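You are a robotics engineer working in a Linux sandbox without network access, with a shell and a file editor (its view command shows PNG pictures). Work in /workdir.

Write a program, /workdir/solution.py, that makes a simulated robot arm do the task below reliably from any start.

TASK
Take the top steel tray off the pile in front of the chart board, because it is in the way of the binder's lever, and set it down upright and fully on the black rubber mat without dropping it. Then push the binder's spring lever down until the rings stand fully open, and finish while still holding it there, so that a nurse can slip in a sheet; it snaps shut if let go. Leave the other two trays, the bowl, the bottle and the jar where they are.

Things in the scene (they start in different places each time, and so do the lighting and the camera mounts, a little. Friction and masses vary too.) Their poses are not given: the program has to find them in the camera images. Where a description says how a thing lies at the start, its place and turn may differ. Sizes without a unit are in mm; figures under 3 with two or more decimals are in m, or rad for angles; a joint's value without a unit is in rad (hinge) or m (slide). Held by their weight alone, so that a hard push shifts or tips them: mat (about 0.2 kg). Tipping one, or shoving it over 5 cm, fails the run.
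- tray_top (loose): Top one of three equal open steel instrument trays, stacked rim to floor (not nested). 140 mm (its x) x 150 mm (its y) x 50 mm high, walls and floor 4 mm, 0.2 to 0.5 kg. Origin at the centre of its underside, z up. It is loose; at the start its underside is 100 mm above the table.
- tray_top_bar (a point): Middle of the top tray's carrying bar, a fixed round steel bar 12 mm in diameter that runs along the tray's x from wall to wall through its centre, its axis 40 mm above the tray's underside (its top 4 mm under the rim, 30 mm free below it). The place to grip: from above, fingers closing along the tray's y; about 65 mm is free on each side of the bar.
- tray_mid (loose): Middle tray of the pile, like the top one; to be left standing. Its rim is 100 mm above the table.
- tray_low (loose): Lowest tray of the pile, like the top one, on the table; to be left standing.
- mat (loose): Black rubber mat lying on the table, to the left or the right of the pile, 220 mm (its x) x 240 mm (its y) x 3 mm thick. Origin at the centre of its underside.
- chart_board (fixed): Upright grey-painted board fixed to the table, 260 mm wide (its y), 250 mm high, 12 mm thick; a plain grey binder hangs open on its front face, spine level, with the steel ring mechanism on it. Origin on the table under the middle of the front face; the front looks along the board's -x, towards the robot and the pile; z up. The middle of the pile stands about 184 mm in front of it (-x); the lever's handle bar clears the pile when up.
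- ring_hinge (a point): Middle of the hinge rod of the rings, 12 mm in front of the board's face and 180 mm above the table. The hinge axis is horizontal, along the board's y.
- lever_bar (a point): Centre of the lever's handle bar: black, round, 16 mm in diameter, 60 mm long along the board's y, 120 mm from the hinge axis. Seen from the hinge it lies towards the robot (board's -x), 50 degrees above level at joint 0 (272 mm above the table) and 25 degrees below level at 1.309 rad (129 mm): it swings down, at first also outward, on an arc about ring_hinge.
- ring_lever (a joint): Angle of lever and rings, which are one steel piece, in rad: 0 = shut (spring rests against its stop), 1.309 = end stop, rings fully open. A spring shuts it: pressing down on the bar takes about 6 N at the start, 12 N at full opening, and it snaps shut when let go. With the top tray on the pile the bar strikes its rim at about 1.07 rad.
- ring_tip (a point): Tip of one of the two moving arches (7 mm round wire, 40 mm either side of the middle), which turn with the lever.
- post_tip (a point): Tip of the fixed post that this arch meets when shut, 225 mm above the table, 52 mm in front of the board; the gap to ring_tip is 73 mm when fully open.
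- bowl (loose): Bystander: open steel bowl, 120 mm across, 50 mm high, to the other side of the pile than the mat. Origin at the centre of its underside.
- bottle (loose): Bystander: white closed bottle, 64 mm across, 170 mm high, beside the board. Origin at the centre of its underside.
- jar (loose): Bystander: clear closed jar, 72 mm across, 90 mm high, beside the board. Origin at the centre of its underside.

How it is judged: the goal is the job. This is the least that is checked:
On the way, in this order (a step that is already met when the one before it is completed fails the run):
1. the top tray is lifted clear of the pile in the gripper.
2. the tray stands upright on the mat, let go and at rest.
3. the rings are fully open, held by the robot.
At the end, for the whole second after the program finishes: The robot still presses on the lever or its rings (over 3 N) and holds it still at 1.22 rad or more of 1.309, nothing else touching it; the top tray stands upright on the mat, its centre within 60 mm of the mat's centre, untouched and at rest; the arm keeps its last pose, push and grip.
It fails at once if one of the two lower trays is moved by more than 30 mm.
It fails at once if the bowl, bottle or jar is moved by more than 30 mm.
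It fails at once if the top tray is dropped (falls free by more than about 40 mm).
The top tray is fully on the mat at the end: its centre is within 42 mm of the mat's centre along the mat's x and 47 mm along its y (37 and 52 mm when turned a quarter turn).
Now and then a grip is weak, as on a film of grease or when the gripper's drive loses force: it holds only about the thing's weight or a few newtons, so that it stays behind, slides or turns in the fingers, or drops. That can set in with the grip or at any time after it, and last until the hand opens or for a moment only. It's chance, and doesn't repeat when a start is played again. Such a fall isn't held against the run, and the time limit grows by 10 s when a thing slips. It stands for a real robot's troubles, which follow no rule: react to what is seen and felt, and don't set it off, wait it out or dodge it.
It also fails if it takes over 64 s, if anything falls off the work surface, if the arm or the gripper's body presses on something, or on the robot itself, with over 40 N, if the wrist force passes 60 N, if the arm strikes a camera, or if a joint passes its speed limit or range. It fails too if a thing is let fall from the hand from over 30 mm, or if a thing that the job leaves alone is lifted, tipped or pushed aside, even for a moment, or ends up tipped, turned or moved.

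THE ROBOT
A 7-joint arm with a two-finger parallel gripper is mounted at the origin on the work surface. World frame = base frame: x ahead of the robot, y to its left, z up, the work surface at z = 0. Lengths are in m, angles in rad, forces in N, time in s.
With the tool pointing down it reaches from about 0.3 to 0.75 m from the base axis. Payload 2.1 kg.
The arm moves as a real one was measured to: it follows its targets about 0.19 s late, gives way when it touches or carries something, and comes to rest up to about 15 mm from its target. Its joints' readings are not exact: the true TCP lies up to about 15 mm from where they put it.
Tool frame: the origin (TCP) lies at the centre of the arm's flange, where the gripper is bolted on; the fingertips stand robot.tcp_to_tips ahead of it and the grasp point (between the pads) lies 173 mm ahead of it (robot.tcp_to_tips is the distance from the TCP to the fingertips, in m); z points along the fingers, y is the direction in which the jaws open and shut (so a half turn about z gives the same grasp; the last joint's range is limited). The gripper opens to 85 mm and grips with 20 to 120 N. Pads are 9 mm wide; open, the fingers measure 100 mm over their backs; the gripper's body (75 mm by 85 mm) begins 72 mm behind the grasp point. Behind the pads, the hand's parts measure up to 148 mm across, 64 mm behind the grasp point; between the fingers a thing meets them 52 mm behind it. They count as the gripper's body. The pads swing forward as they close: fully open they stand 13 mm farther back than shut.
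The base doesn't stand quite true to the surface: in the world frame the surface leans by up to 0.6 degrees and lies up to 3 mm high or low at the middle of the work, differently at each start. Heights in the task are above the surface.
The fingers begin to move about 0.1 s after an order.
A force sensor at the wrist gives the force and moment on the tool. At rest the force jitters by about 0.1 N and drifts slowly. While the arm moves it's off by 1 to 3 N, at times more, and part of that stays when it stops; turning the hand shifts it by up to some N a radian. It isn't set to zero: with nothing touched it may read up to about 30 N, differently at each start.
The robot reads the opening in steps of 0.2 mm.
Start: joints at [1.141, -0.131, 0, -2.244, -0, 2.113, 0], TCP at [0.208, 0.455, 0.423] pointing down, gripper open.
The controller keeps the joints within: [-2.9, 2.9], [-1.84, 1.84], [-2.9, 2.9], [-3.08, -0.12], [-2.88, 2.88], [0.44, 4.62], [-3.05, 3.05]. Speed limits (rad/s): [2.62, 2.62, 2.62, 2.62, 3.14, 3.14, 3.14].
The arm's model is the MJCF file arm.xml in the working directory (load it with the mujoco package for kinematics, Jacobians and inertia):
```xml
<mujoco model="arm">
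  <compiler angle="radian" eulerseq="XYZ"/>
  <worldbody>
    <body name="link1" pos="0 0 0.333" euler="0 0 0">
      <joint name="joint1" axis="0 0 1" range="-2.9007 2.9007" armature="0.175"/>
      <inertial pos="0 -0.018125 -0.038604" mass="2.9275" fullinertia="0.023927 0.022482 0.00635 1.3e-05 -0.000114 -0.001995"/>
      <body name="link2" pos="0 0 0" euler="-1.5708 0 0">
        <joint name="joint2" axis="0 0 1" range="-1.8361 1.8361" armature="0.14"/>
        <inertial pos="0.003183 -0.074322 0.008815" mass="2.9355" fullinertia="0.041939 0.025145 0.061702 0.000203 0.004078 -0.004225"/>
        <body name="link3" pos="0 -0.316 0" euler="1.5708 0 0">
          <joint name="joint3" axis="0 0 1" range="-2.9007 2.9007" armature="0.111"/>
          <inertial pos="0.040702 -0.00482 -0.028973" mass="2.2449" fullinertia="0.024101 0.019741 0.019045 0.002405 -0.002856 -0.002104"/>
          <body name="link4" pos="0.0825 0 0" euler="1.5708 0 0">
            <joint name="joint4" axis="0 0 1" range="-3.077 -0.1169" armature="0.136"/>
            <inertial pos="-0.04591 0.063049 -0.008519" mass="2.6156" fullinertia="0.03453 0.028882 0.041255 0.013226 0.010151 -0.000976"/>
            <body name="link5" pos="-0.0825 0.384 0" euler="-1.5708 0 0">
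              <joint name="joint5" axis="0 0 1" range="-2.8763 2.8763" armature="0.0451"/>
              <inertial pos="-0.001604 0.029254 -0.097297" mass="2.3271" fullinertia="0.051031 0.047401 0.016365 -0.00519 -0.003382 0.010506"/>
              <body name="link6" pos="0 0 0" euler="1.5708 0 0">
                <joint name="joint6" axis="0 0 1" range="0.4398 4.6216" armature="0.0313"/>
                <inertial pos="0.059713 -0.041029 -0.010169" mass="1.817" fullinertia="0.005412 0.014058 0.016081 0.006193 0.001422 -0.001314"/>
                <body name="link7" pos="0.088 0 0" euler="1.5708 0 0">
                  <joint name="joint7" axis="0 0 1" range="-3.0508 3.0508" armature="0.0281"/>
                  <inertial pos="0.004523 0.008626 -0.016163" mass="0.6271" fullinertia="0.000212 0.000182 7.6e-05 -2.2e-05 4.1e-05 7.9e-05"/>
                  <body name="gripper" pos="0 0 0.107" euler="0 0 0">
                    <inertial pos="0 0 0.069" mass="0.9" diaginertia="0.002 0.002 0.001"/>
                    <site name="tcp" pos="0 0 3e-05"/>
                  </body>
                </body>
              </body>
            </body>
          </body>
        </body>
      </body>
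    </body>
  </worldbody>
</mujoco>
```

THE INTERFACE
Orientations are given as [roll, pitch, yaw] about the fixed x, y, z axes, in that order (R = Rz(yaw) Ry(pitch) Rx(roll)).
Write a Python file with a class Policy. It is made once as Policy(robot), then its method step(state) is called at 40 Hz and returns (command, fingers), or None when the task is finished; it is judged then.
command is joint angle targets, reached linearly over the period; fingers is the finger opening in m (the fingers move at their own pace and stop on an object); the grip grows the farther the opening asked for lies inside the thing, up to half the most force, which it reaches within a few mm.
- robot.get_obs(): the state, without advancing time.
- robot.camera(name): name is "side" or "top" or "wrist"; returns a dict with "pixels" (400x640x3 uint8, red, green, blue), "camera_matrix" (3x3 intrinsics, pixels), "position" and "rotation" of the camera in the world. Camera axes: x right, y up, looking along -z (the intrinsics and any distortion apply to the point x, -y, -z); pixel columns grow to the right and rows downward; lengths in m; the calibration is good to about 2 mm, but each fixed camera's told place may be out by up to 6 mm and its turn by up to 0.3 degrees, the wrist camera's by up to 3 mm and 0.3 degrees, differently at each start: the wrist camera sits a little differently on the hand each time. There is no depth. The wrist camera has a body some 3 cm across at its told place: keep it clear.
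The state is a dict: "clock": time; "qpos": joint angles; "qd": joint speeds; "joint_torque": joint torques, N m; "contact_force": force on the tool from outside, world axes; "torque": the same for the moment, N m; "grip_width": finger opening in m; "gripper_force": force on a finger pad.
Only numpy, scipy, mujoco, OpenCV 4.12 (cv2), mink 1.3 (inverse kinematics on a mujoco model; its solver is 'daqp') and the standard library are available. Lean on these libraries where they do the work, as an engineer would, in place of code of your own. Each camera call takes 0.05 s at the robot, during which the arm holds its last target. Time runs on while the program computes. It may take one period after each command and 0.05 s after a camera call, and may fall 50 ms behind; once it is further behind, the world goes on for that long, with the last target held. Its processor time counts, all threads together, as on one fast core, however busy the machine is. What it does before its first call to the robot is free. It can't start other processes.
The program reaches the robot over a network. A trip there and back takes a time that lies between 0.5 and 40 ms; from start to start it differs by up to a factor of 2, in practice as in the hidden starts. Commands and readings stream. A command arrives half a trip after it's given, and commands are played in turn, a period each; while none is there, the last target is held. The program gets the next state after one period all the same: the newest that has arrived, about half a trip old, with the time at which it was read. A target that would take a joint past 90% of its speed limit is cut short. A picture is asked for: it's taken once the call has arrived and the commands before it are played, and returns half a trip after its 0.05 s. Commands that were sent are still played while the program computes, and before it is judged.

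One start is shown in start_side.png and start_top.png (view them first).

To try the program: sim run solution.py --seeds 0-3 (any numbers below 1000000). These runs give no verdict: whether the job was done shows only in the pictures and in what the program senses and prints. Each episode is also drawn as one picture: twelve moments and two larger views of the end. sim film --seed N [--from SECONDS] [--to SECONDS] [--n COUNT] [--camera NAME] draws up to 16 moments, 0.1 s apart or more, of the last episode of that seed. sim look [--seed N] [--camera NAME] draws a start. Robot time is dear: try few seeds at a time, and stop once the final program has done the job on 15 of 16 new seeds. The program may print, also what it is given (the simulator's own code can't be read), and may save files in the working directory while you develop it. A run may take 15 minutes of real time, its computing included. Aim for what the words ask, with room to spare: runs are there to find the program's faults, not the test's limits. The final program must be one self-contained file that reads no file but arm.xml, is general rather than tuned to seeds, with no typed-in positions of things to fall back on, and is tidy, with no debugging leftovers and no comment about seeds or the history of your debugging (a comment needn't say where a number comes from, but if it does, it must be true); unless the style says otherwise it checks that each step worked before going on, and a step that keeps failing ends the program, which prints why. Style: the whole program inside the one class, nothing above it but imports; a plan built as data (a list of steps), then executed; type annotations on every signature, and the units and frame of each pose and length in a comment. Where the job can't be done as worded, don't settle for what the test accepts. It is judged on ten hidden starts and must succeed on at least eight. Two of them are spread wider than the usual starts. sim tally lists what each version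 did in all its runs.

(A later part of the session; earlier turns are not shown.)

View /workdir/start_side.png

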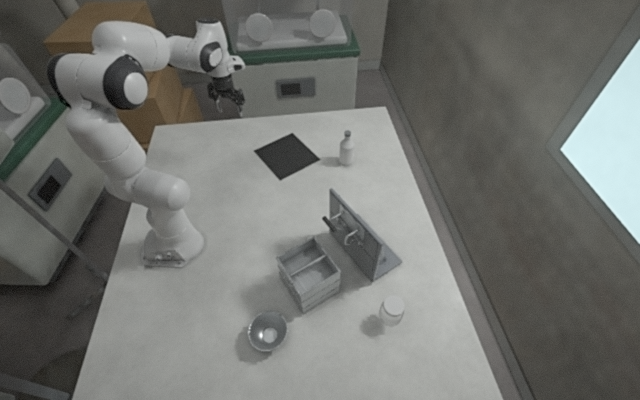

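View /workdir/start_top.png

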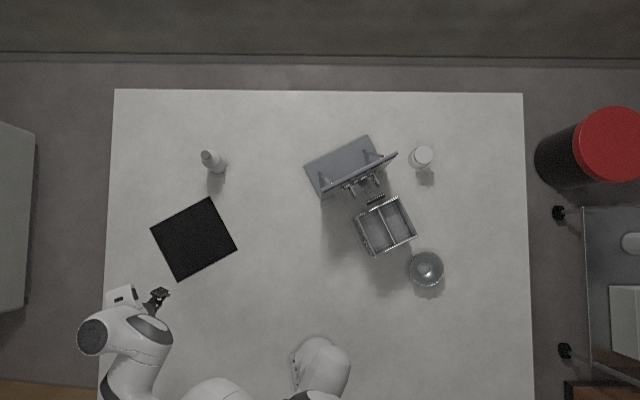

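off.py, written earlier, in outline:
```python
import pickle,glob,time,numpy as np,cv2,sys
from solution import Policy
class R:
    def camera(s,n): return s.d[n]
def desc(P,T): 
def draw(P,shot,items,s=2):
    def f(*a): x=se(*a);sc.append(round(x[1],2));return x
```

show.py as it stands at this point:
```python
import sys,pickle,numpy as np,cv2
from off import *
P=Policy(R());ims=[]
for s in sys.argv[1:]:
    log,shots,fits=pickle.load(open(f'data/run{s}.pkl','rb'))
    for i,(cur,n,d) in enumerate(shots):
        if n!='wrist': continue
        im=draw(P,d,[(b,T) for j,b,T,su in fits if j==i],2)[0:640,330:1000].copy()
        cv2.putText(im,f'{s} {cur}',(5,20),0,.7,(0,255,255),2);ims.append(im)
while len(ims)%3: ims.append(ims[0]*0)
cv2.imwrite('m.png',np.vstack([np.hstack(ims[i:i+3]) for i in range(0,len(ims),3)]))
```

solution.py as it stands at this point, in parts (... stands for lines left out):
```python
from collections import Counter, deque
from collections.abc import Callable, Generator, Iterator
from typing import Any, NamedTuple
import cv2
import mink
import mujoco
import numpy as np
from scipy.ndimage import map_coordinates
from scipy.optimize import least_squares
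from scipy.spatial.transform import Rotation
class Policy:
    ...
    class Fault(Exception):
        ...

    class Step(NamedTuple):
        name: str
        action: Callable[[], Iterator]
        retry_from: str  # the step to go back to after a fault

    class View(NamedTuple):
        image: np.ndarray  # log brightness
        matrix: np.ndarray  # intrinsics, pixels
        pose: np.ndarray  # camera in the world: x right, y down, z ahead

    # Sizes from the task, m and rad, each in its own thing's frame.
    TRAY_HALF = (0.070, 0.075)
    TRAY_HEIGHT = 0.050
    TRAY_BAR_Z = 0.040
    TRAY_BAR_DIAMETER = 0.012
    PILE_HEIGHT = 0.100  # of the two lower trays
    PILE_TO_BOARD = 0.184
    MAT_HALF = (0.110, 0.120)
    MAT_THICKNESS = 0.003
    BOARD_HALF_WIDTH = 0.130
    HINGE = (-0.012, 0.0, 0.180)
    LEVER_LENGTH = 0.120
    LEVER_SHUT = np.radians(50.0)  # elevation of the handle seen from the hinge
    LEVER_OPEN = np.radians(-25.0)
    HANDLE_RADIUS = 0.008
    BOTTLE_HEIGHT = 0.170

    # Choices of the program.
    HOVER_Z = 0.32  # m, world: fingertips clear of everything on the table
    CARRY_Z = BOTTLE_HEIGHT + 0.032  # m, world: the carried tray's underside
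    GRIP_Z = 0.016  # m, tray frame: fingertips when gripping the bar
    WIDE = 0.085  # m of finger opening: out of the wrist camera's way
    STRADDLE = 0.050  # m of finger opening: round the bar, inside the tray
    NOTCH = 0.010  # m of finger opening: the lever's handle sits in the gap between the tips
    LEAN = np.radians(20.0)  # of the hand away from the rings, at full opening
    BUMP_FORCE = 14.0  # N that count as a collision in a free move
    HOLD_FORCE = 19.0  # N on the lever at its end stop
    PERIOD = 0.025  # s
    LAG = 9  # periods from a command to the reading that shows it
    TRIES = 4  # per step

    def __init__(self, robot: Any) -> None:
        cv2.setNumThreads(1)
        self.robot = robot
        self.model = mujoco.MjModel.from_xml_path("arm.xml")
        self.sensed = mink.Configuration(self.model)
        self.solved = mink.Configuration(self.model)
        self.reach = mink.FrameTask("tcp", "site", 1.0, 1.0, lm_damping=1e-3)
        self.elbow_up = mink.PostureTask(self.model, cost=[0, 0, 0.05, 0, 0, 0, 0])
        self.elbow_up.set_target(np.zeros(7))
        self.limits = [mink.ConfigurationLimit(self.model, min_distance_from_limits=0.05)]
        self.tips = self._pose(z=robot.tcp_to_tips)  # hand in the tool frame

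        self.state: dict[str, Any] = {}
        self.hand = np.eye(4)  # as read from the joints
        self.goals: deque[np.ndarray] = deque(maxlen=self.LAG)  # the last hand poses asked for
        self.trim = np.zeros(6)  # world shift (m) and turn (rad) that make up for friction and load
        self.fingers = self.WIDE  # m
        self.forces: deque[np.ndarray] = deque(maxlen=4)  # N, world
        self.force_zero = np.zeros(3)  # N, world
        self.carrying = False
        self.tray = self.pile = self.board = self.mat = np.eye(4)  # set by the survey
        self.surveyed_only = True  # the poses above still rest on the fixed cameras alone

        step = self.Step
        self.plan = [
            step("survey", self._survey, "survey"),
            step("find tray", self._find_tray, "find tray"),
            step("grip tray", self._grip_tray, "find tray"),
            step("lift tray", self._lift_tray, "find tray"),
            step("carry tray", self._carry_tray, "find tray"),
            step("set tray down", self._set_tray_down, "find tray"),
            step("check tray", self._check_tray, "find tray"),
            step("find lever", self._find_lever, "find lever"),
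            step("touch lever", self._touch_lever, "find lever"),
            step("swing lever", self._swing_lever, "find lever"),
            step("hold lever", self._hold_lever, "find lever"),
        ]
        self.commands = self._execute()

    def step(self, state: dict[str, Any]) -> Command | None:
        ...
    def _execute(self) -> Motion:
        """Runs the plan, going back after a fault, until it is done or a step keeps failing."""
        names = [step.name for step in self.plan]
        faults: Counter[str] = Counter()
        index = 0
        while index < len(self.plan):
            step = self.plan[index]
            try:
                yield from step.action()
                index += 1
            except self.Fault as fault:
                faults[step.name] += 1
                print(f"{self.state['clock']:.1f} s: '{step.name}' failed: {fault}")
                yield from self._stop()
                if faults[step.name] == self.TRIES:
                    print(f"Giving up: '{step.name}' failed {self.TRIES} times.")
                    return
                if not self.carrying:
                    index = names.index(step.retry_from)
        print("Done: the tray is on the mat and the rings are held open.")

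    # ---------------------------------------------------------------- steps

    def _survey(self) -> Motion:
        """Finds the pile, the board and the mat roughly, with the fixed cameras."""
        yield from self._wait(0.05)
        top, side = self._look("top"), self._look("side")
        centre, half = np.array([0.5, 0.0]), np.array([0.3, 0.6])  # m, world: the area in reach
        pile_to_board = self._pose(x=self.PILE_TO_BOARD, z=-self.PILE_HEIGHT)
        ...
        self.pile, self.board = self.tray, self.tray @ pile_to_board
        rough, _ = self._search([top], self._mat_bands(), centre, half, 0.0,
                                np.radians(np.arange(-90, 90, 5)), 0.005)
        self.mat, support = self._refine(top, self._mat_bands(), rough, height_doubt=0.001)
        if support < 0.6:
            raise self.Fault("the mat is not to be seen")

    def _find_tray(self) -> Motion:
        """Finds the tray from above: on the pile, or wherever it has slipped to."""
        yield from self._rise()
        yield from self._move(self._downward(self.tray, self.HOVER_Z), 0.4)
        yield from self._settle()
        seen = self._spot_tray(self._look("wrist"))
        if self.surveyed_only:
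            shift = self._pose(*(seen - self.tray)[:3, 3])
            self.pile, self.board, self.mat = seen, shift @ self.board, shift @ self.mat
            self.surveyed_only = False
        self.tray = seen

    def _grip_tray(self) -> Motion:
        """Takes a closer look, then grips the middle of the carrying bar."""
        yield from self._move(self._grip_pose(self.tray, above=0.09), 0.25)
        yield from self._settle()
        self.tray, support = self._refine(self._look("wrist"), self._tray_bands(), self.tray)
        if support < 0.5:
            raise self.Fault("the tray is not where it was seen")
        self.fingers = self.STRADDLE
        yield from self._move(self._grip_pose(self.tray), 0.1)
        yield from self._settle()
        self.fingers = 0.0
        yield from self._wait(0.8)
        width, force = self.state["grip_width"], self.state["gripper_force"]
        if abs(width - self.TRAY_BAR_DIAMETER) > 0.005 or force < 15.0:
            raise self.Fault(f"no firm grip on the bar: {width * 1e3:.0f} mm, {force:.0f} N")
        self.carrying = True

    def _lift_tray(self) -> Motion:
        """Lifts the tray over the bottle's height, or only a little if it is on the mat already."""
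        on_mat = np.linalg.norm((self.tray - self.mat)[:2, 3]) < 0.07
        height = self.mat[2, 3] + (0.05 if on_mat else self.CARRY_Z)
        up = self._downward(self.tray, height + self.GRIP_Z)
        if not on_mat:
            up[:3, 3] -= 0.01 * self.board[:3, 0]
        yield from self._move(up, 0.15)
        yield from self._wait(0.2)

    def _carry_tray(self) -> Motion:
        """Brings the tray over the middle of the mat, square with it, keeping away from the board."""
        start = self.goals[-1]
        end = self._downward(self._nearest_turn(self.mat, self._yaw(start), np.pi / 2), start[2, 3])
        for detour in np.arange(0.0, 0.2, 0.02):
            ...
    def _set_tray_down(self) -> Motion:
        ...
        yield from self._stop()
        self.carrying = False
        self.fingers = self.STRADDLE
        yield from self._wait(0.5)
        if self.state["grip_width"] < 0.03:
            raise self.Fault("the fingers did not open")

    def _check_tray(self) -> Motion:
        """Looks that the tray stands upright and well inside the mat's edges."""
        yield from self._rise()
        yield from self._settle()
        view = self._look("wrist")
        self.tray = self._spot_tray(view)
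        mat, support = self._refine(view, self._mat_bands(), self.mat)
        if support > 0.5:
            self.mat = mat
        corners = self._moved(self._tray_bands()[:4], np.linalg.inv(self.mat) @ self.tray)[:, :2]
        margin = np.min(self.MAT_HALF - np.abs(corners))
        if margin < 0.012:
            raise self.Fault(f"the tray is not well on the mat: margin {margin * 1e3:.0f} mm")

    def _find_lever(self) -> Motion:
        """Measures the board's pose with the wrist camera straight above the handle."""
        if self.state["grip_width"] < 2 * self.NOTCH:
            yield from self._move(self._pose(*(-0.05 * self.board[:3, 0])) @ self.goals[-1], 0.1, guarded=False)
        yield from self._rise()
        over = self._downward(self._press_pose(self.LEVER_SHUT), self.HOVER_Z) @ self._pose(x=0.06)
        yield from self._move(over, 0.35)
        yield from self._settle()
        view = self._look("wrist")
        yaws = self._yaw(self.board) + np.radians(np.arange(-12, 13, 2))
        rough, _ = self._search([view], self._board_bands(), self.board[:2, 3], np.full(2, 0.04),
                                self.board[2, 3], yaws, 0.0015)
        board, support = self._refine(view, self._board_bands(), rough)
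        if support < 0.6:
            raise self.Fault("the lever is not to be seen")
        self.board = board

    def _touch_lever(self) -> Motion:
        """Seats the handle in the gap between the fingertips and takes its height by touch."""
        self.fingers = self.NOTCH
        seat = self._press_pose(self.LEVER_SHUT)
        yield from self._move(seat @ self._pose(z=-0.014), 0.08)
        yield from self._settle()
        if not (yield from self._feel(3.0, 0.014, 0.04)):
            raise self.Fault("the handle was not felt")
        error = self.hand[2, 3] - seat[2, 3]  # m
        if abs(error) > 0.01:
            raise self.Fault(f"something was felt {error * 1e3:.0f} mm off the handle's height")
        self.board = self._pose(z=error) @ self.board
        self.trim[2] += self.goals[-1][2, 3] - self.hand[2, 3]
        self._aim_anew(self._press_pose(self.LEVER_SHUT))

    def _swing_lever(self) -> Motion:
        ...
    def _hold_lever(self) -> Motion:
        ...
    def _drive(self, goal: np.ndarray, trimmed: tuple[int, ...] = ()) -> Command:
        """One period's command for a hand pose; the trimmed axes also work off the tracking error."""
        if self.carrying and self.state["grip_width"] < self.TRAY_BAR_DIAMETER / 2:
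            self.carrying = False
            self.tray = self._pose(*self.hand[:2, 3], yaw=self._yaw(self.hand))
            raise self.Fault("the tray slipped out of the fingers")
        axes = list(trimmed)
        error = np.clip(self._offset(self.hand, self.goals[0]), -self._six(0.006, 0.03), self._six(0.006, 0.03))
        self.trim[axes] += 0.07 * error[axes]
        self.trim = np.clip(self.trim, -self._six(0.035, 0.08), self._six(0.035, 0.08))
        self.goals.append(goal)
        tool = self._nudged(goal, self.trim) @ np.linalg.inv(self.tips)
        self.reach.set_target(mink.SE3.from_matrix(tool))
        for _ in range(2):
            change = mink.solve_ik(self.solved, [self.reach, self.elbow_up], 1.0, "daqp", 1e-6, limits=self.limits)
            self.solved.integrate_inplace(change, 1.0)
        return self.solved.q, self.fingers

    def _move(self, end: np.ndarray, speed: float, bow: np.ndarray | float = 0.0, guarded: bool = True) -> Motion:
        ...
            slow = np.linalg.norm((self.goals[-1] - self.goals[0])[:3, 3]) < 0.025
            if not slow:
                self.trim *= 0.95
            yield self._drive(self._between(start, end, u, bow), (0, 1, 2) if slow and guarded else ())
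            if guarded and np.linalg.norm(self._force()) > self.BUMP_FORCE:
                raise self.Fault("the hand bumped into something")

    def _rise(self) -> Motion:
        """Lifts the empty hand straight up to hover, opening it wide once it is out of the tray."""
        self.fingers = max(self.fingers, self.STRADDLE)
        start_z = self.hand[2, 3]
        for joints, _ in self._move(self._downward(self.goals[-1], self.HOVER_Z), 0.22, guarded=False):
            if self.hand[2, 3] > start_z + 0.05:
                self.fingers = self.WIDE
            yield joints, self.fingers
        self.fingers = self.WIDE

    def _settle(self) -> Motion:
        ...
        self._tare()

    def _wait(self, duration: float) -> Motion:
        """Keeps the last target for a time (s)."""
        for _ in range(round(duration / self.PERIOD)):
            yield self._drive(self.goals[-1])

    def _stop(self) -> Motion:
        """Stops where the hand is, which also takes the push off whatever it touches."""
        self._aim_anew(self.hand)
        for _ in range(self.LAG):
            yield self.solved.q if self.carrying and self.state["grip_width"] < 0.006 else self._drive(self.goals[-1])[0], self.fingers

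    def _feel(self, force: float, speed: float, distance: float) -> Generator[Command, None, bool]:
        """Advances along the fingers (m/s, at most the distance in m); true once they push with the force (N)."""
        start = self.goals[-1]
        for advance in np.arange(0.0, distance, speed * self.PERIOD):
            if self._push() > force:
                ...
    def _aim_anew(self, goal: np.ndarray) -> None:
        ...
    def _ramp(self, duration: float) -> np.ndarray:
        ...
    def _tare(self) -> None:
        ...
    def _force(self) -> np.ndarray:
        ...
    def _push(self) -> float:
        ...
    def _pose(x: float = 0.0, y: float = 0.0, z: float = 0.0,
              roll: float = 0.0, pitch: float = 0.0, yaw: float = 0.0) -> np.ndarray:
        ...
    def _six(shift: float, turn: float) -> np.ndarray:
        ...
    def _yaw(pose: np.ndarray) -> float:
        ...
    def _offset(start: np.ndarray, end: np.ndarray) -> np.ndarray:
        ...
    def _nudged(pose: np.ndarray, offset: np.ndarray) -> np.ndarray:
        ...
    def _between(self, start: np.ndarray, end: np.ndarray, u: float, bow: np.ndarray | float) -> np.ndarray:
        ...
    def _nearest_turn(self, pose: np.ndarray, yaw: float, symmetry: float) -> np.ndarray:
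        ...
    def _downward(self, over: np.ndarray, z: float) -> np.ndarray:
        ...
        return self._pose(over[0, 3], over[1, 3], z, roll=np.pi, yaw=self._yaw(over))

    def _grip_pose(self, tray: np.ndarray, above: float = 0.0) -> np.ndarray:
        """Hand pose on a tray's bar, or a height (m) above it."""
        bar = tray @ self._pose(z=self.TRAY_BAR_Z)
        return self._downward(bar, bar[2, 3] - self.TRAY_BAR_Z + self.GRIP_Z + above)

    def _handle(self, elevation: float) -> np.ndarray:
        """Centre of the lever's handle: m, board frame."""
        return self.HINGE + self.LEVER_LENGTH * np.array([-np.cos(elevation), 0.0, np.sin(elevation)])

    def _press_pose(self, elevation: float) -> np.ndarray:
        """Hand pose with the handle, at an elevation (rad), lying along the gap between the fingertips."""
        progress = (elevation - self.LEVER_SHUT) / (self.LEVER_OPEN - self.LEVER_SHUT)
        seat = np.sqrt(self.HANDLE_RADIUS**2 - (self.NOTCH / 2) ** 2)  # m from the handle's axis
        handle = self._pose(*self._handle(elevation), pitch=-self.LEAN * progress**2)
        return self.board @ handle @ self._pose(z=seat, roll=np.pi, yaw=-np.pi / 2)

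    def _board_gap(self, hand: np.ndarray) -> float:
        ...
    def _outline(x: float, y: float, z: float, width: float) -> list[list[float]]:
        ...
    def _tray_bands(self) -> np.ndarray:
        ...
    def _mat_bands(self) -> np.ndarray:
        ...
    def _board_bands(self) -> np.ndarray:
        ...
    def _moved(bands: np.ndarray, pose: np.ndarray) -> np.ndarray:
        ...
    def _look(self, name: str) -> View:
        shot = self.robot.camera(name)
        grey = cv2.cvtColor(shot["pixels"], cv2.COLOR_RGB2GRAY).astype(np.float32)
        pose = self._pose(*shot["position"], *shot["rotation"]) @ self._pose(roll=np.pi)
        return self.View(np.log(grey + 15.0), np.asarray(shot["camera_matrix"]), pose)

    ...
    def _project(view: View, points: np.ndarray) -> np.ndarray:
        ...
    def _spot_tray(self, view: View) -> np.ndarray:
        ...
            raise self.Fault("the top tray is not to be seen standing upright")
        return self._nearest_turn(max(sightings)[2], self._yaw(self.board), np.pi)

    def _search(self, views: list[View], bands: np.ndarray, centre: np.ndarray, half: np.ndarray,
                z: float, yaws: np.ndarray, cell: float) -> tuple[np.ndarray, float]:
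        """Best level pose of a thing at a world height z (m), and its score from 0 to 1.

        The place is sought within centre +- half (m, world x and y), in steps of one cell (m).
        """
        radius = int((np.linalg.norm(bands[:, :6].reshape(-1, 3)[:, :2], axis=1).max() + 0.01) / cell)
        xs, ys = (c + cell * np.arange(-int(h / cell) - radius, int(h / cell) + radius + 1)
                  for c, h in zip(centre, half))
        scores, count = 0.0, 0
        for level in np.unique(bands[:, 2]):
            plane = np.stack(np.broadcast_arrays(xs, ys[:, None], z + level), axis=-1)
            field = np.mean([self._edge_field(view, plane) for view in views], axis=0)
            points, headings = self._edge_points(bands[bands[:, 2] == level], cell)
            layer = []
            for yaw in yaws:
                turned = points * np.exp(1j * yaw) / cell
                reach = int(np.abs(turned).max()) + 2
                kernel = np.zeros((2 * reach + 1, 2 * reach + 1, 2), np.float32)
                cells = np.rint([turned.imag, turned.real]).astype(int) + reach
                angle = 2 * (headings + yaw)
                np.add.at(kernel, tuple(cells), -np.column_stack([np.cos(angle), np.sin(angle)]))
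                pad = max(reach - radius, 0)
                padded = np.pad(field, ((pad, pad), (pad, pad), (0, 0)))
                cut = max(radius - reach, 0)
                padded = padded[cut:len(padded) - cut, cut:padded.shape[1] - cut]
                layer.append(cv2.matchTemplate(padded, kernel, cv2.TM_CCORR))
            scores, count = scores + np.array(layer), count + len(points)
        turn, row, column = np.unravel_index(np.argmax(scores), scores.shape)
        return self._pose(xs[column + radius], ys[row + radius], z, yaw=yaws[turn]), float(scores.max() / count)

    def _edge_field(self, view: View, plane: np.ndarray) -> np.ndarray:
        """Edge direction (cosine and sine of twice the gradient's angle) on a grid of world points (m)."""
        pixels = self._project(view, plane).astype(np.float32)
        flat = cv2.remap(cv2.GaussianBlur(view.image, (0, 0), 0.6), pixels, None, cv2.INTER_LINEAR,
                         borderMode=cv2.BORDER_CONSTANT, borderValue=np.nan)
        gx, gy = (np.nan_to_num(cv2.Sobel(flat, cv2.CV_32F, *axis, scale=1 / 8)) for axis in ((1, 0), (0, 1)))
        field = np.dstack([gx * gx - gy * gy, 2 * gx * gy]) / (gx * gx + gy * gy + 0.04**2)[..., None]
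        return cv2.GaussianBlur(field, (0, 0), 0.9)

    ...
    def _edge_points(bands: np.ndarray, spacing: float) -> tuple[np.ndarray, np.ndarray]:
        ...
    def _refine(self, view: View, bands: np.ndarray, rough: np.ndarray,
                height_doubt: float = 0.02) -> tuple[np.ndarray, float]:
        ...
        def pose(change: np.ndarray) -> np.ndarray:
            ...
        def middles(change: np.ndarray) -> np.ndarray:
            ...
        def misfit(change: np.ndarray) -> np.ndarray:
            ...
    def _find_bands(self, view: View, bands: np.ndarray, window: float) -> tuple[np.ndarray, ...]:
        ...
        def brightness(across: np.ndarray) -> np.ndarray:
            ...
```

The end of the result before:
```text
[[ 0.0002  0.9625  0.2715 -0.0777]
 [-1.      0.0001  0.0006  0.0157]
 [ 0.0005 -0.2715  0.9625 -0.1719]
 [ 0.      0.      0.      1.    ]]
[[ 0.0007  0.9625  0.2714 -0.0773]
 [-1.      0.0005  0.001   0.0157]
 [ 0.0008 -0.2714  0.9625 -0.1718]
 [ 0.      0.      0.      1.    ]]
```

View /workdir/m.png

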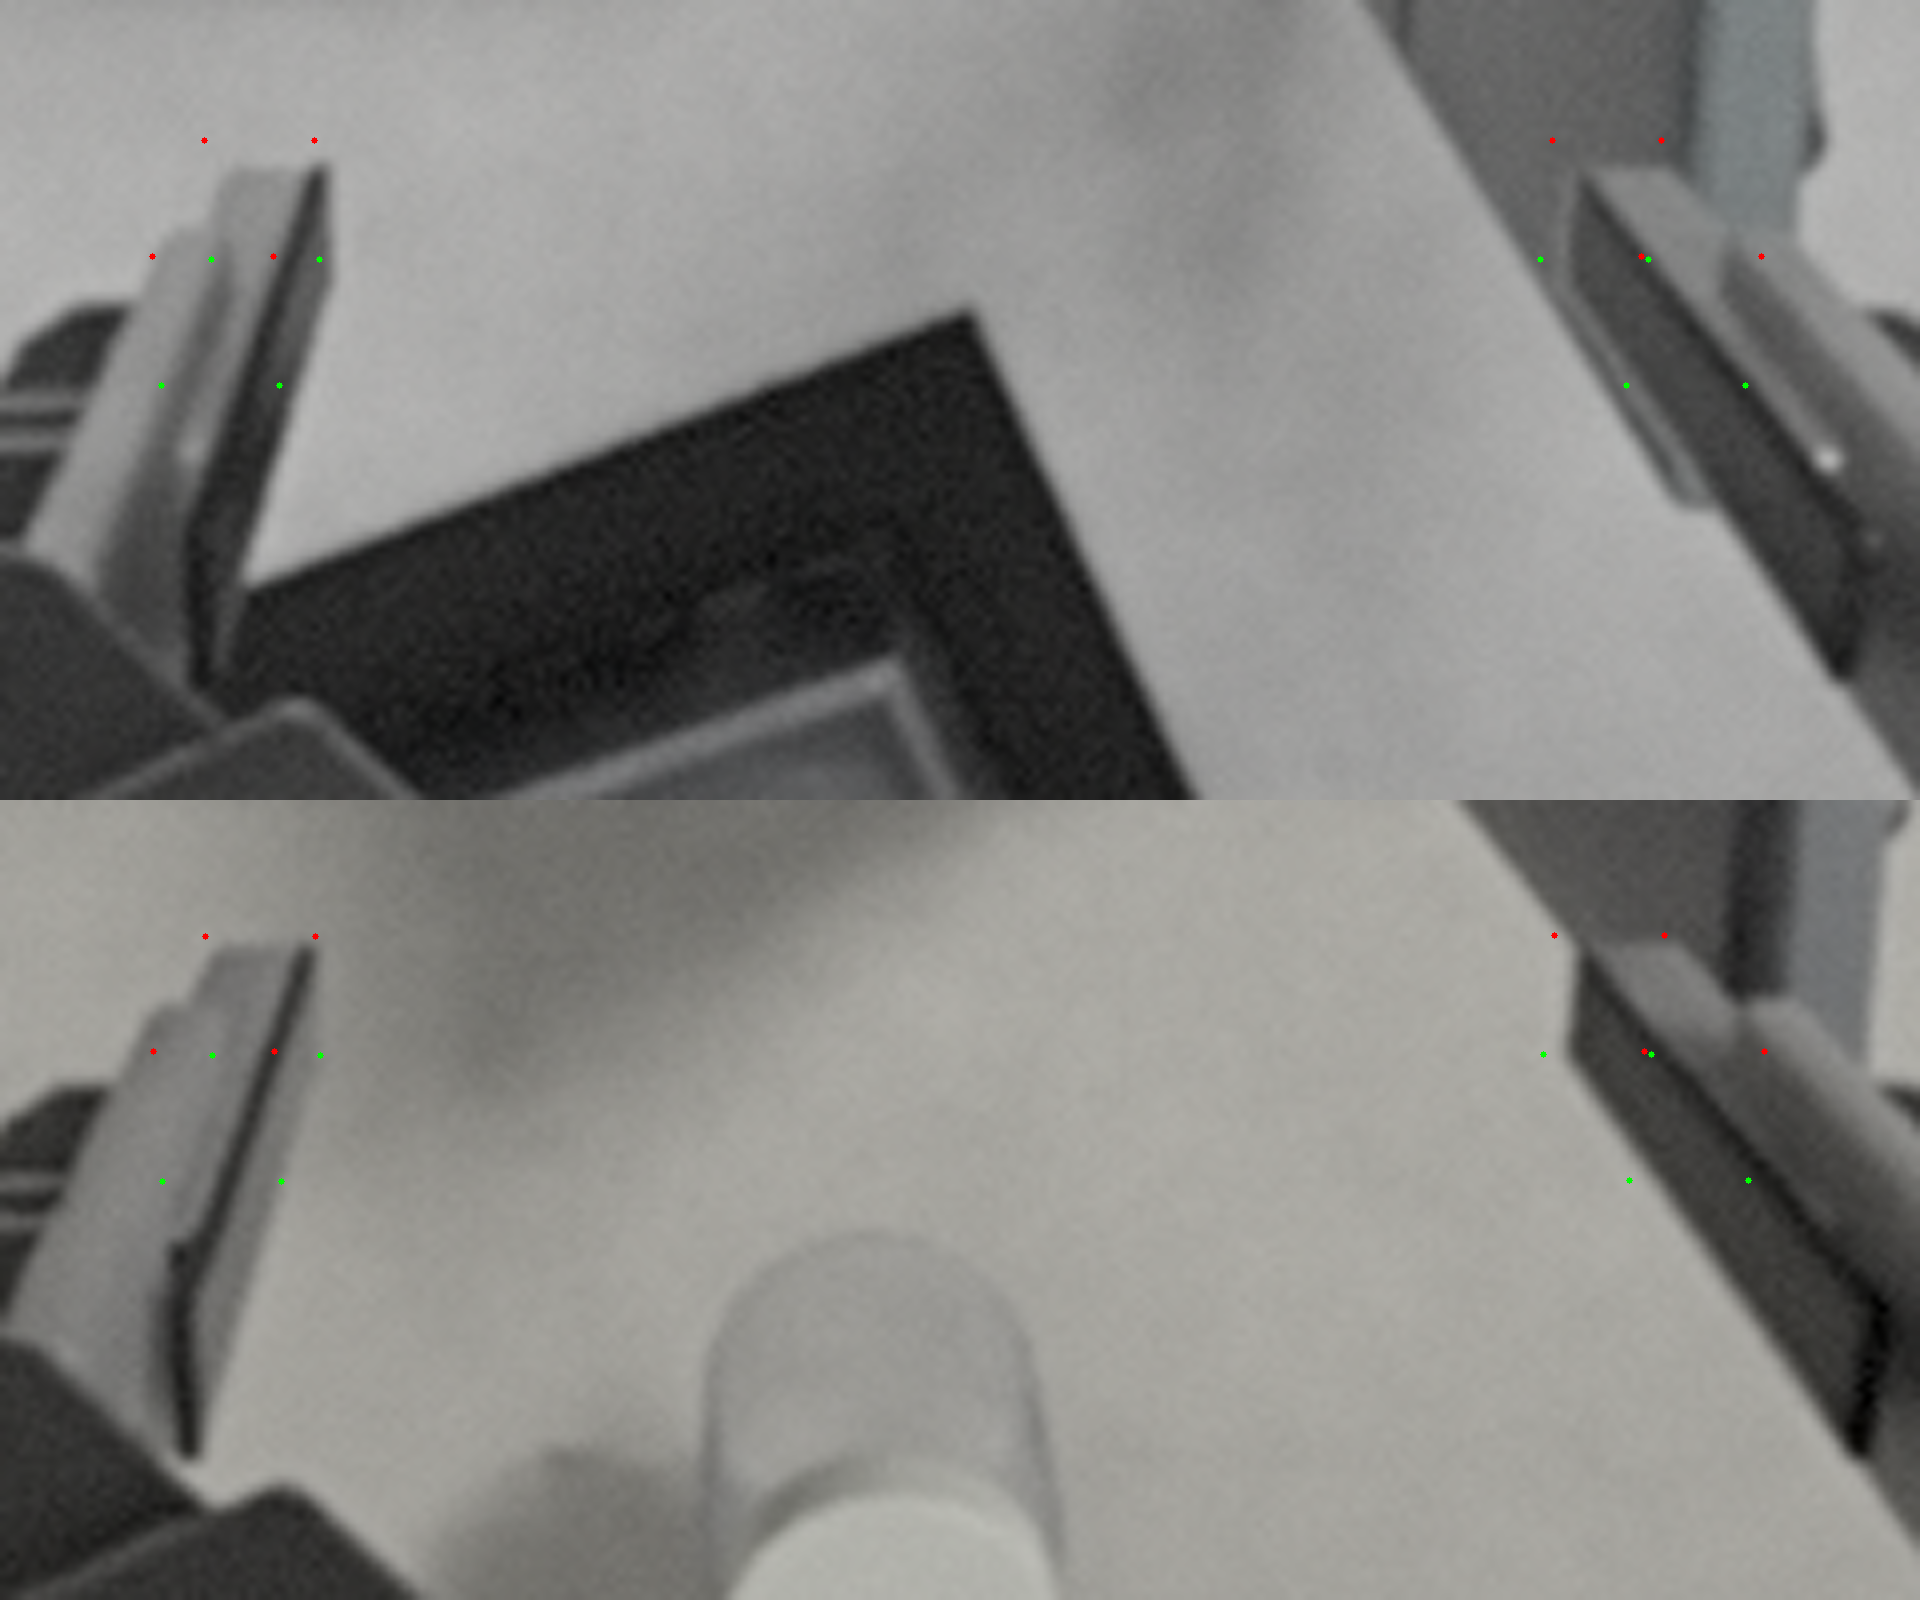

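```bash
cd /workdir; python - <<'E'
s=open('solution.py').read()
def rep(a,b):
    global s
    assert s.count(a)==1,(a,s.count(a));s=s.replace(a,b)
def fn(name,new):
    global s
    import re
    a=s.index('    def '+name+'(')
    m=re.search(r'\n\n(    def |    @|    # ---)',s[a:]);b=a+m.start()+1 if m else len(s)
    s=s[:a]+new.lstrip('\n')+s[b:]
rep("image: np.ndarray  # log brightness","image: np.ndarray  # brightness over the picture's median")
rep("np.log(grey + 15.0)","grey / np.median(grey)")
rep("cv2.GaussianBlur(view.image, (0, 0), 0.6)","np.log(cv2.GaussianBlur(view.image, (0, 0), 0.6) + 0.15)")
rep("""    NOTCH = 0.010  # m of finger opening: the lever's handle sits in the gap between the tips
""","""    NOTCH = 0.012  # m of finger opening: the lever's handle sits in the gap between the tips
    ROLL_IN = 0.0035  # m that the tips aim towards the board, so the turning handle rolls into the gap
""")
rep('self._set_tray_down, "find tray"','self._set_tray_down, "check tray"')
rep("""                yield from step.action()
""","""                for command in step.action():
                    yield command
                    self._watch_tray()
""")
rep("""    # ---------------------------------------------------------------- steps
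""",'''    def _watch_tray(self) -> None:
        """Notices the fingers falling shut during the carry, and notes where that happened."""
        if self.carrying and self.state["grip_width"] < self.TRAY_BAR_DIAMETER / 3:
            self.carrying = False
            self.tray = self._pose(*self.hand[:2, 3], yaw=self._yaw(self.hand))
            raise self.Fault("the tray slipped out of the fingers")

    # ---------------------------------------------------------------- steps
''')
rep("""        if self.carrying and self.state["grip_width"] < self.TRAY_BAR_DIAMETER / 2:
            self.carrying = False
            self.tray = self._pose(*self.hand[:2, 3], yaw=self._yaw(self.hand))
            raise self.Fault("the tray slipped out of the fingers")
""","")
fn('_find_tray','''
    def _find_tray(self) -> Motion:
        """Finds the tray from above: on the pile, or wherever it has slipped to."""
        self.fingers = max(self.fingers, self.STRADDLE)
        yield from self._rise()
        for ahead in (0.0, 0.1, -0.1):  # m along the hand's x, where the camera's view is narrow
            yield from self._move(self._downward(self.tray @ self._pose(x=ahead), self.HOVER_Z), 0.35)
            yield from self._settle()
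            seen = self._spot_tray(self._look("wrist"))
            if seen is not None:
                break
        else:
            raise self.Fault("the top tray is not to be seen standing upright")
        if self.surveyed_only:
            shift = self._pose(*(seen - self.tray)[:3, 3])
            self.pile, self.board, self.mat = seen, shift @ self.board, shift @ self.mat
            self.surveyed_only = False
        self.tray = seen
''')
fn('_lift_tray','''
    def _lift_tray(self) -> Motion:
        """Lifts the tray over the bottle's height, or only a little if it is on the mat already."""
        on_mat = np.linalg.norm((self.tray - self.mat)[:2, 3]) < 0.07
        up = self._downward(self.tray, self.mat[2, 3] + (0.05 if on_mat else self.CARRY_Z) + self.GRIP_Z)
        if self.tray[2, 3] > self.PILE_HEIGHT / 2:
            up[:2, 3] = self.pile[:2, 3] - 0.01 * self.board[:2, 0]  # away from the lever's handle
        yield from self._move(up, 0.14)
        yield from self._wait(0.1)
''')
rep("""        yield from self._settle()
        if not (yield from self._feel(8.0, 0.03, 0.075)):""","""        yield from self._wait(0.3)
        self._tare()
        if not (yield from self._feel(8.0, 0.03, 0.075)):""")
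fn('_check_tray','''
    def _check_tray(self) -> Motion:
        """Looks that the tray stands upright and well inside the mat's edges."""
        self.tray = self._pose(*self.hand[:2, 3], yaw=self._yaw(self.hand))
        yield from self._rise()
        yield from self._settle()
        view = self._look("wrist")
        seen = self._spot_tray(view)
        if seen is None:
            raise self.Fault("the tray is not to be seen standing on the mat")
        self.tray = seen
        mat, support = self._refine(view, self._mat_bands(), self.mat)
        if support > 0.6:
            self.mat = mat
        rim = self._moved(self._tray_bands()[:4], np.linalg.inv(self.mat) @ self.tray)
        margin = np.min(self.MAT_HALF - np.abs(rim[:, :2]))  # m
        if margin < 0.012:
            raise self.Fault(f"the tray is only {margin * 1e3:.0f} mm inside the mat's edge")
''')
rep("""        if self.state["grip_width"] < 2 * self.NOTCH:
            yield from self._move(self._pose(*(-0.05 * self.board[:3, 0])) @ self.goals[-1], 0.1, guarded=False)
""","")
rep("self._feel(3.0, 0.014, 0.04)","self._feel(3.0, 0.014, 0.04, trimmed=(0, 1))")
fn('_rise','''
    def _rise(self) -> Motion:
        """Lifts the empty hand straight up to hover, then opens it wide."""
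        yield from self._move(self._downward(self.goals[-1], self.HOVER_Z), 0.2, guarded=False)
        self.fingers = self.WIDE
''')
fn('_stop','''
    def _stop(self) -> Motion:
        """Stops where the hand is, which also takes the push off whatever it touches."""
        self._aim_anew(self.hand)
        yield from self._wait(0.25)
''')
fn('_feel','''
    def _feel(self, force: float, speed: float, distance: float,
              trimmed: tuple[int, ...] = ()) -> Generator[Command, None, bool]:
        """Advances along the fingers (m/s, at most the distance in m); true once they push with the force (N)."""
        start = self.goals[-1]
        for advance in np.arange(0.0, distance, speed * self.PERIOD):
            if self._push() > force:
                return True
            yield self._drive(start @ self._pose(z=advance), trimmed)
        return False
''')
fn('_grip_pose','')
s=s.replace("\n\n\n    def _handle","\n\n    def _handle")
rep("self._grip_pose(self.tray, above=0.09)","self._downward(self.tray, self.tray[2, 3] + self.GRIP_Z + 0.09)")
rep("self._grip_pose(self.tray)","self._downward(self.tray, self.tray[2, 3] + self.GRIP_Z)")
rep("(self.NOTCH / 2) ** 2)  # m from the handle's axis","(self.NOTCH / 2 - self.ROLL_IN) ** 2)  # m above its axis")
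rep("self._pose(z=seat, roll","self._pose(x=self.ROLL_IN, z=seat, roll")
fn('_spot_tray','''
    def _spot_tray(self, view: View) -> np.ndarray | None:
        """Pose of the top tray standing below the hand, on the pile or beside it; None if it is not seen."""
        places = []  # world centre and half size of the area, world height, distance kept from the pile: all m
        if np.linalg.norm((self.hand - self.pile)[:2, 3]) < 0.25:
            places.append((self.pile[:2, 3], 0.08, self.pile[2, 3], 0.0))
        if not self.surveyed_only:
            places.append((self.hand[:2, 3], 0.18, self.mat[2, 3], 0.13))
        yaws = self._yaw(self.hand) + np.radians(np.arange(-90, 90, 5))
        best, best_score = None, 0.0
        for centre, half, z, apart in places:
            rough, score = self._search([view], self._tray_bands(), centre, np.full(2, half), z, yaws, 0.003, apart)
            pose, support = self._refine(view, self._tray_bands(), rough)
            if support > 0.7 and abs(pose[2, 3] - z) < 0.025 and score > best_score:
                best, best_score = self._nearest_turn(pose, np.arctan2(pose[1, 3], pose[0, 3]), np.pi), score
        return best
''')
rep("z: float, yaws: np.ndarray, cell: float) ->","z: float, yaws: np.ndarray, cell: float, apart: float = 0.0) ->")
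rep("""(m, world x and y), in steps of one cell (m).
""","""(m, world x and y), in steps of one cell (m),
        and no nearer the pile's middle than apart (m).
""")
rep("""        turn, row, column = np.unravel_index(np.argmax(scores), scores.shape)
        return self._pose(xs[column + radius], ys[row + radius], z,""","""        xs, ys = xs[radius:-radius], ys[radius:-radius]
        scores *= np.hypot(xs - self.pile[0, 3], ys[:, None] - self.pile[1, 3]) >= apart
        turn, row, column = np.unravel_index(np.argmax(scores), scores.shape)
        return self._pose(xs[column], ys[row], z,""")
rep("""                pad = max(reach - radius, 0)
                padded = np.pad(field, ((pad, pad), (pad, pad), (0, 0)))
                cut = max(radius - reach, 0)
                padded = padded[cut:len(padded) - cut, cut:padded.shape[1] - cut]
                layer.append(cv2.matchTemplate(padded, kernel, cv2.TM_CCORR))
""","""                layer.append(cv2.matchTemplate(field, kernel, cv2.TM_CCORR))
""")
rep("""                reach = int(np.abs(turned).max()) + 2
                kernel = np.zeros((2 * reach + 1, 2 * reach + 1, 2), np.float32)
                cells = np.rint([turned.imag, turned.real]).astype(int) + reach
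""","""                kernel = np.zeros((2 * radius + 1, 2 * radius + 1, 2), np.float32)
                cells = np.rint([turned.imag, turned.real]).astype(int) + radius
""")
rep(".max() + 0.01) / cell)",".max() + 0.01) / cell) + 1")
open('solution.py','w').write(s)
E
cat > refit.py <<'E'
from off import *
P=Policy(R())
for s in sys.argv[1:]:
    log,shots,fits=pickle.load(open(f'data/run{s}.pkl','rb'))
    qd=np.abs([l[1]['qd'] for l in log])/[2.62,2.62,2.62,2.62,3.14,3.14,3.14];i=qd.max(1).argmax();print(s,log[i][0],qd[i].round(2))
    for j,b,T,su in fits:
        P.robot.d={'x':shots[j][2]};v=P._look('x')
        if shots[j][1]!='wrist':continue
        if len(b)==5 and 'check' in shots[j][0]: T=T.copy();T[2,3]=.005
        T2,s2=P._refine(v,b,T);print(shots[j][0],len(b),desc(P,T),desc(P,T2),'%.2f %.2f'%(su,s2))
E
export OMP_NUM_THREADS=1; python refit.py 2 3; python off.py | cut -c1-150
```

```text
2 find lever [0.18 0.03 0.   0.04 0.   0.01 0.67]
find tray 5 [502.4  78.9  46.6   0.    0.   -8.6] [500.3  77.3  90.9   0.    0.   -8.5] 1.00 0.83
find tray 5 [499.9  78.2 105.1   0.    0.   -8.6] [499.3  78.4 106.4   0.    0.   -8.9] 1.00 0.97
grip tray 5 [497.2  80.  106.6   0.    0.   -8.1] [497.1  80.  106.8   0.    0.   -8.1] 0.97 0.93
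check tray 5 [ 512.7 -325.7    5.     0.     0.    15.4] [ 516.6 -324.3   15.2    0.     0.    15.3] 1.00 1.00
check tray 4 [ 520.1 -327.3   -6.     0.     0.    15.7] [ 519.9 -327.5   -3.4    0.     0.    15.8] 1.00 1.00
find lever 6 [675.6  46.5   4.6   0.    0.   -6.2] [675.6  46.7   5.    0.    0.   -6.2] 0.89 0.89
3 find tray [0.73 0.1  0.02 0.07 0.   0.   0.34]
find tray 5 [ 482.9 -115.6   14.4    0.     0.    24.4] [ 484.5 -115.4   14.2    0.     0.    23.4] 0.76 0.59
find tray 5 [ 477.5 -106.6  103.2    0.     0.    23.4] [ 477.4 -106.5  104.     0.     0.    23.3] 1.00 0.97
grip tray 5 [ 476.1 -103.4  103.     0.     0.    23.8] [ 476.1 -103.7  103.3    0.     0.    23.6] 0.90 0.90
find tray 5 [ 485.7 -118.2   12.4    0.     0.    23.2] [ 486.2 -118.7   10.8    0.     0.    23.3] 0.76 0.72
find tray 5 [ 478.9 -109.4  103.5    0.     0.    23.3] [ 478.7 -109.3  104.4    0.     0.    23.3] 1.00 0.97
grip tray 5 [ 477.6 -105.9  103.     0.     0.    23.9] [ 477.6 -106.   103.2    0.     0.    23.9] 0.93 0.93
check tray 5 [313.8 269.9   5.    0.    0.    8.9] [316.6 272.6  11.4   0.    0.    8.3] 0.97 0.97
check tray 4 [323.  290.7  -3.1   0.    0.    9.1] [322.4 290.5  -0.6   0.    0.    9.1] 1.00 1.00
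find lever 6 [644.6 -22.8   2.    0.    0.   25.6] [643.5 -19.6  -6.6   0.    0.   27.9] 0.89 0.61
0 [464. -68. 100.   0.   0.   8.] [ 525.1 -315.    -0.2    0.     0.   -10. ] [0.43, 0.83, 1.0] 0.82
1 [512. -28. 100.   0.   0. -12.] [409.4 386.4   0.    0.    0.   -9.3] [0.45, 0.81, 1.0] 0.82
2 [492.  84. 100.   0.   0.  -8.] [ 522.1 -311.    -0.2    0.     0.    15.5] [0.52, 0.82, 1.0] 0.80
3 [ 472. -100.  100.    0.    0.   24.] [307.  286.7  -0.2   0.    0.    8.7] [0.52, 0.79, 1.0] 0.79
4 [492. -36. 100.   0.   0. -12.] [ 373.7 -320.2   -0.1    0.     0.   -21.5] [0.51, 0.8, 1.0] 0.81
5 [440. -20. 100.   0.   0.  -8.] [412.3 412.   -0.1   0.    0.  -16.2] [0.51, 0.79, 1.0] 0.80
6 [420.  52. 100.   0.   0.   0.] [375.7 331.5  -0.1   0.    0.  -12.9] [0.45, 0.77, 1.0] 0.81
7 [476. 148. 100.   0.   0.   8.] [390.  390.7  -0.1   0.    0.    9.9] [0.51, 0.83, 1.0] 0.82
8 [520. 164. 100.   0.   0.  -4.] [ 470.3 -307.8   -0.1    0.     0.    -3.7] [0.42, 0.8, 1.0] 0.88
9 [524.  52. 100.   0.   0.  -4.] [ 367.1 -405.5   -0.1    0.     0.     7.4] [0.46, 0.76, 1.0] 0.81
10 [532.  12. 100.   0.   0.  12.] [395.5 369.1  -0.    0.    0.    5.7] [0.39, 0.82, 1.0] 0.81
11 [392. 160. 100.   0.   0. -16.] [455.7 432.9  -0.2   0.    0.  -15. ] [0.43, 0.82, 1.0] 0.81
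12 [520.  24. 100.   0.   0. -28.] [490.1 404.   -0.2   0.    0.   -8.6] [0.38, 0.81, 1.0] 0.81
13 [444. -36. 100.   0.   0.   4.] [ 414.6 -417.3   -0.1    0.     0.    -2.4] [0.46, 0.77, 1.0] 0.83
14 [ 424. -148.  100.    0.    0.   16.] [ 317.6 -382.4   -0.1    0.     0.   -37.1] [0.5, 0.77, 1.0] 0.83
15 [436.   8. 100.   0.   0. -32.] [401.  422.3  -0.    0.    0.   37.4] [0.45, 0.76, 1.0] 0.82
16 [ 448. -116.  100.    0.    0.   -4.] [ 407.  -392.    -0.1    0.     0.   -14. ] [0.51, 0.81, 1.0] 0.82
17 [432. -16. 100.   0.   0.  -4.] [327.2 290.8  -0.    0.    0.  -28. ] [0.47, 0.77, 1.0] 0.83
[492.  84. 100.   0.   0.  -8.] [499.4  78.3 107.2   0.    0.   -8.6] 0.10584783554077148
b [497.   80.3 107.    0.    0.   -8.2] 0.9310344827586207 0.01812267303466797
c [496.3  81.4 106.4   0.    0.   -7.9] 0.7586206896551724 0.01858997344970703
d [498.3  73.2 102.8   0.    0.   -8.4] 0.9655172413793104 0.015847206115722656
e [498.5  74.  102.4   0.    0.   -8.4] 0.9310344827586207 0.01574110984802246
e [675.7  49.4   7.2   0.    0.   -6. ] 0.43295717239379883 [674.3  51.2  11.4   0.    0.   -6.2] [0.5857 0.0608 0.2834] 0.7 0.13412857055664062
d [675.7  47.9   7.2   0.    0.   -6. ] 0.5051308274269104 [675.8  47.2   6.1   0.    0.   -6.2] [0.5871 0.0568 0.278 ] 0.9 0.13180851936340332
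[ 472. -100.  100.    0.    0.   24.] [ 477.7 -106.4  103.6    0.     0.    23.3] 0.1088705062866211
b [ 476.4 -103.3  103.3    0.     0.    23.5] 0.9310344827586207 0.01564812660217285
c [ 475.7 -102.4  103.5    0.     0.    23.8] 0.8620689655172413 0.017023324966430664
d [ 478.7 -105.9  103.5    0.     0.    23.6] 1.0 0.01491689682006836
e [ 479.3 -104.7  105.7    0.     0.    23.4] 1.0 0.014594554901123047
e [646.1 -22.2   3.6   0.    0.   26. ] 0.41784587502479553 [645.  -22.9   9.3   0.    0.   25. ] [ 0.5642 -0.0606  0.2812] 0.85 0.13843727111816406
d [646.1 -22.2   3.6   0.    0.   26. ] 0.5086778998374939 [645.1 -20.6   6.7   0.    0.   25.8] [ 0.5648 -0.0594  0.2786] 0.8421052631578947 0.137130
```

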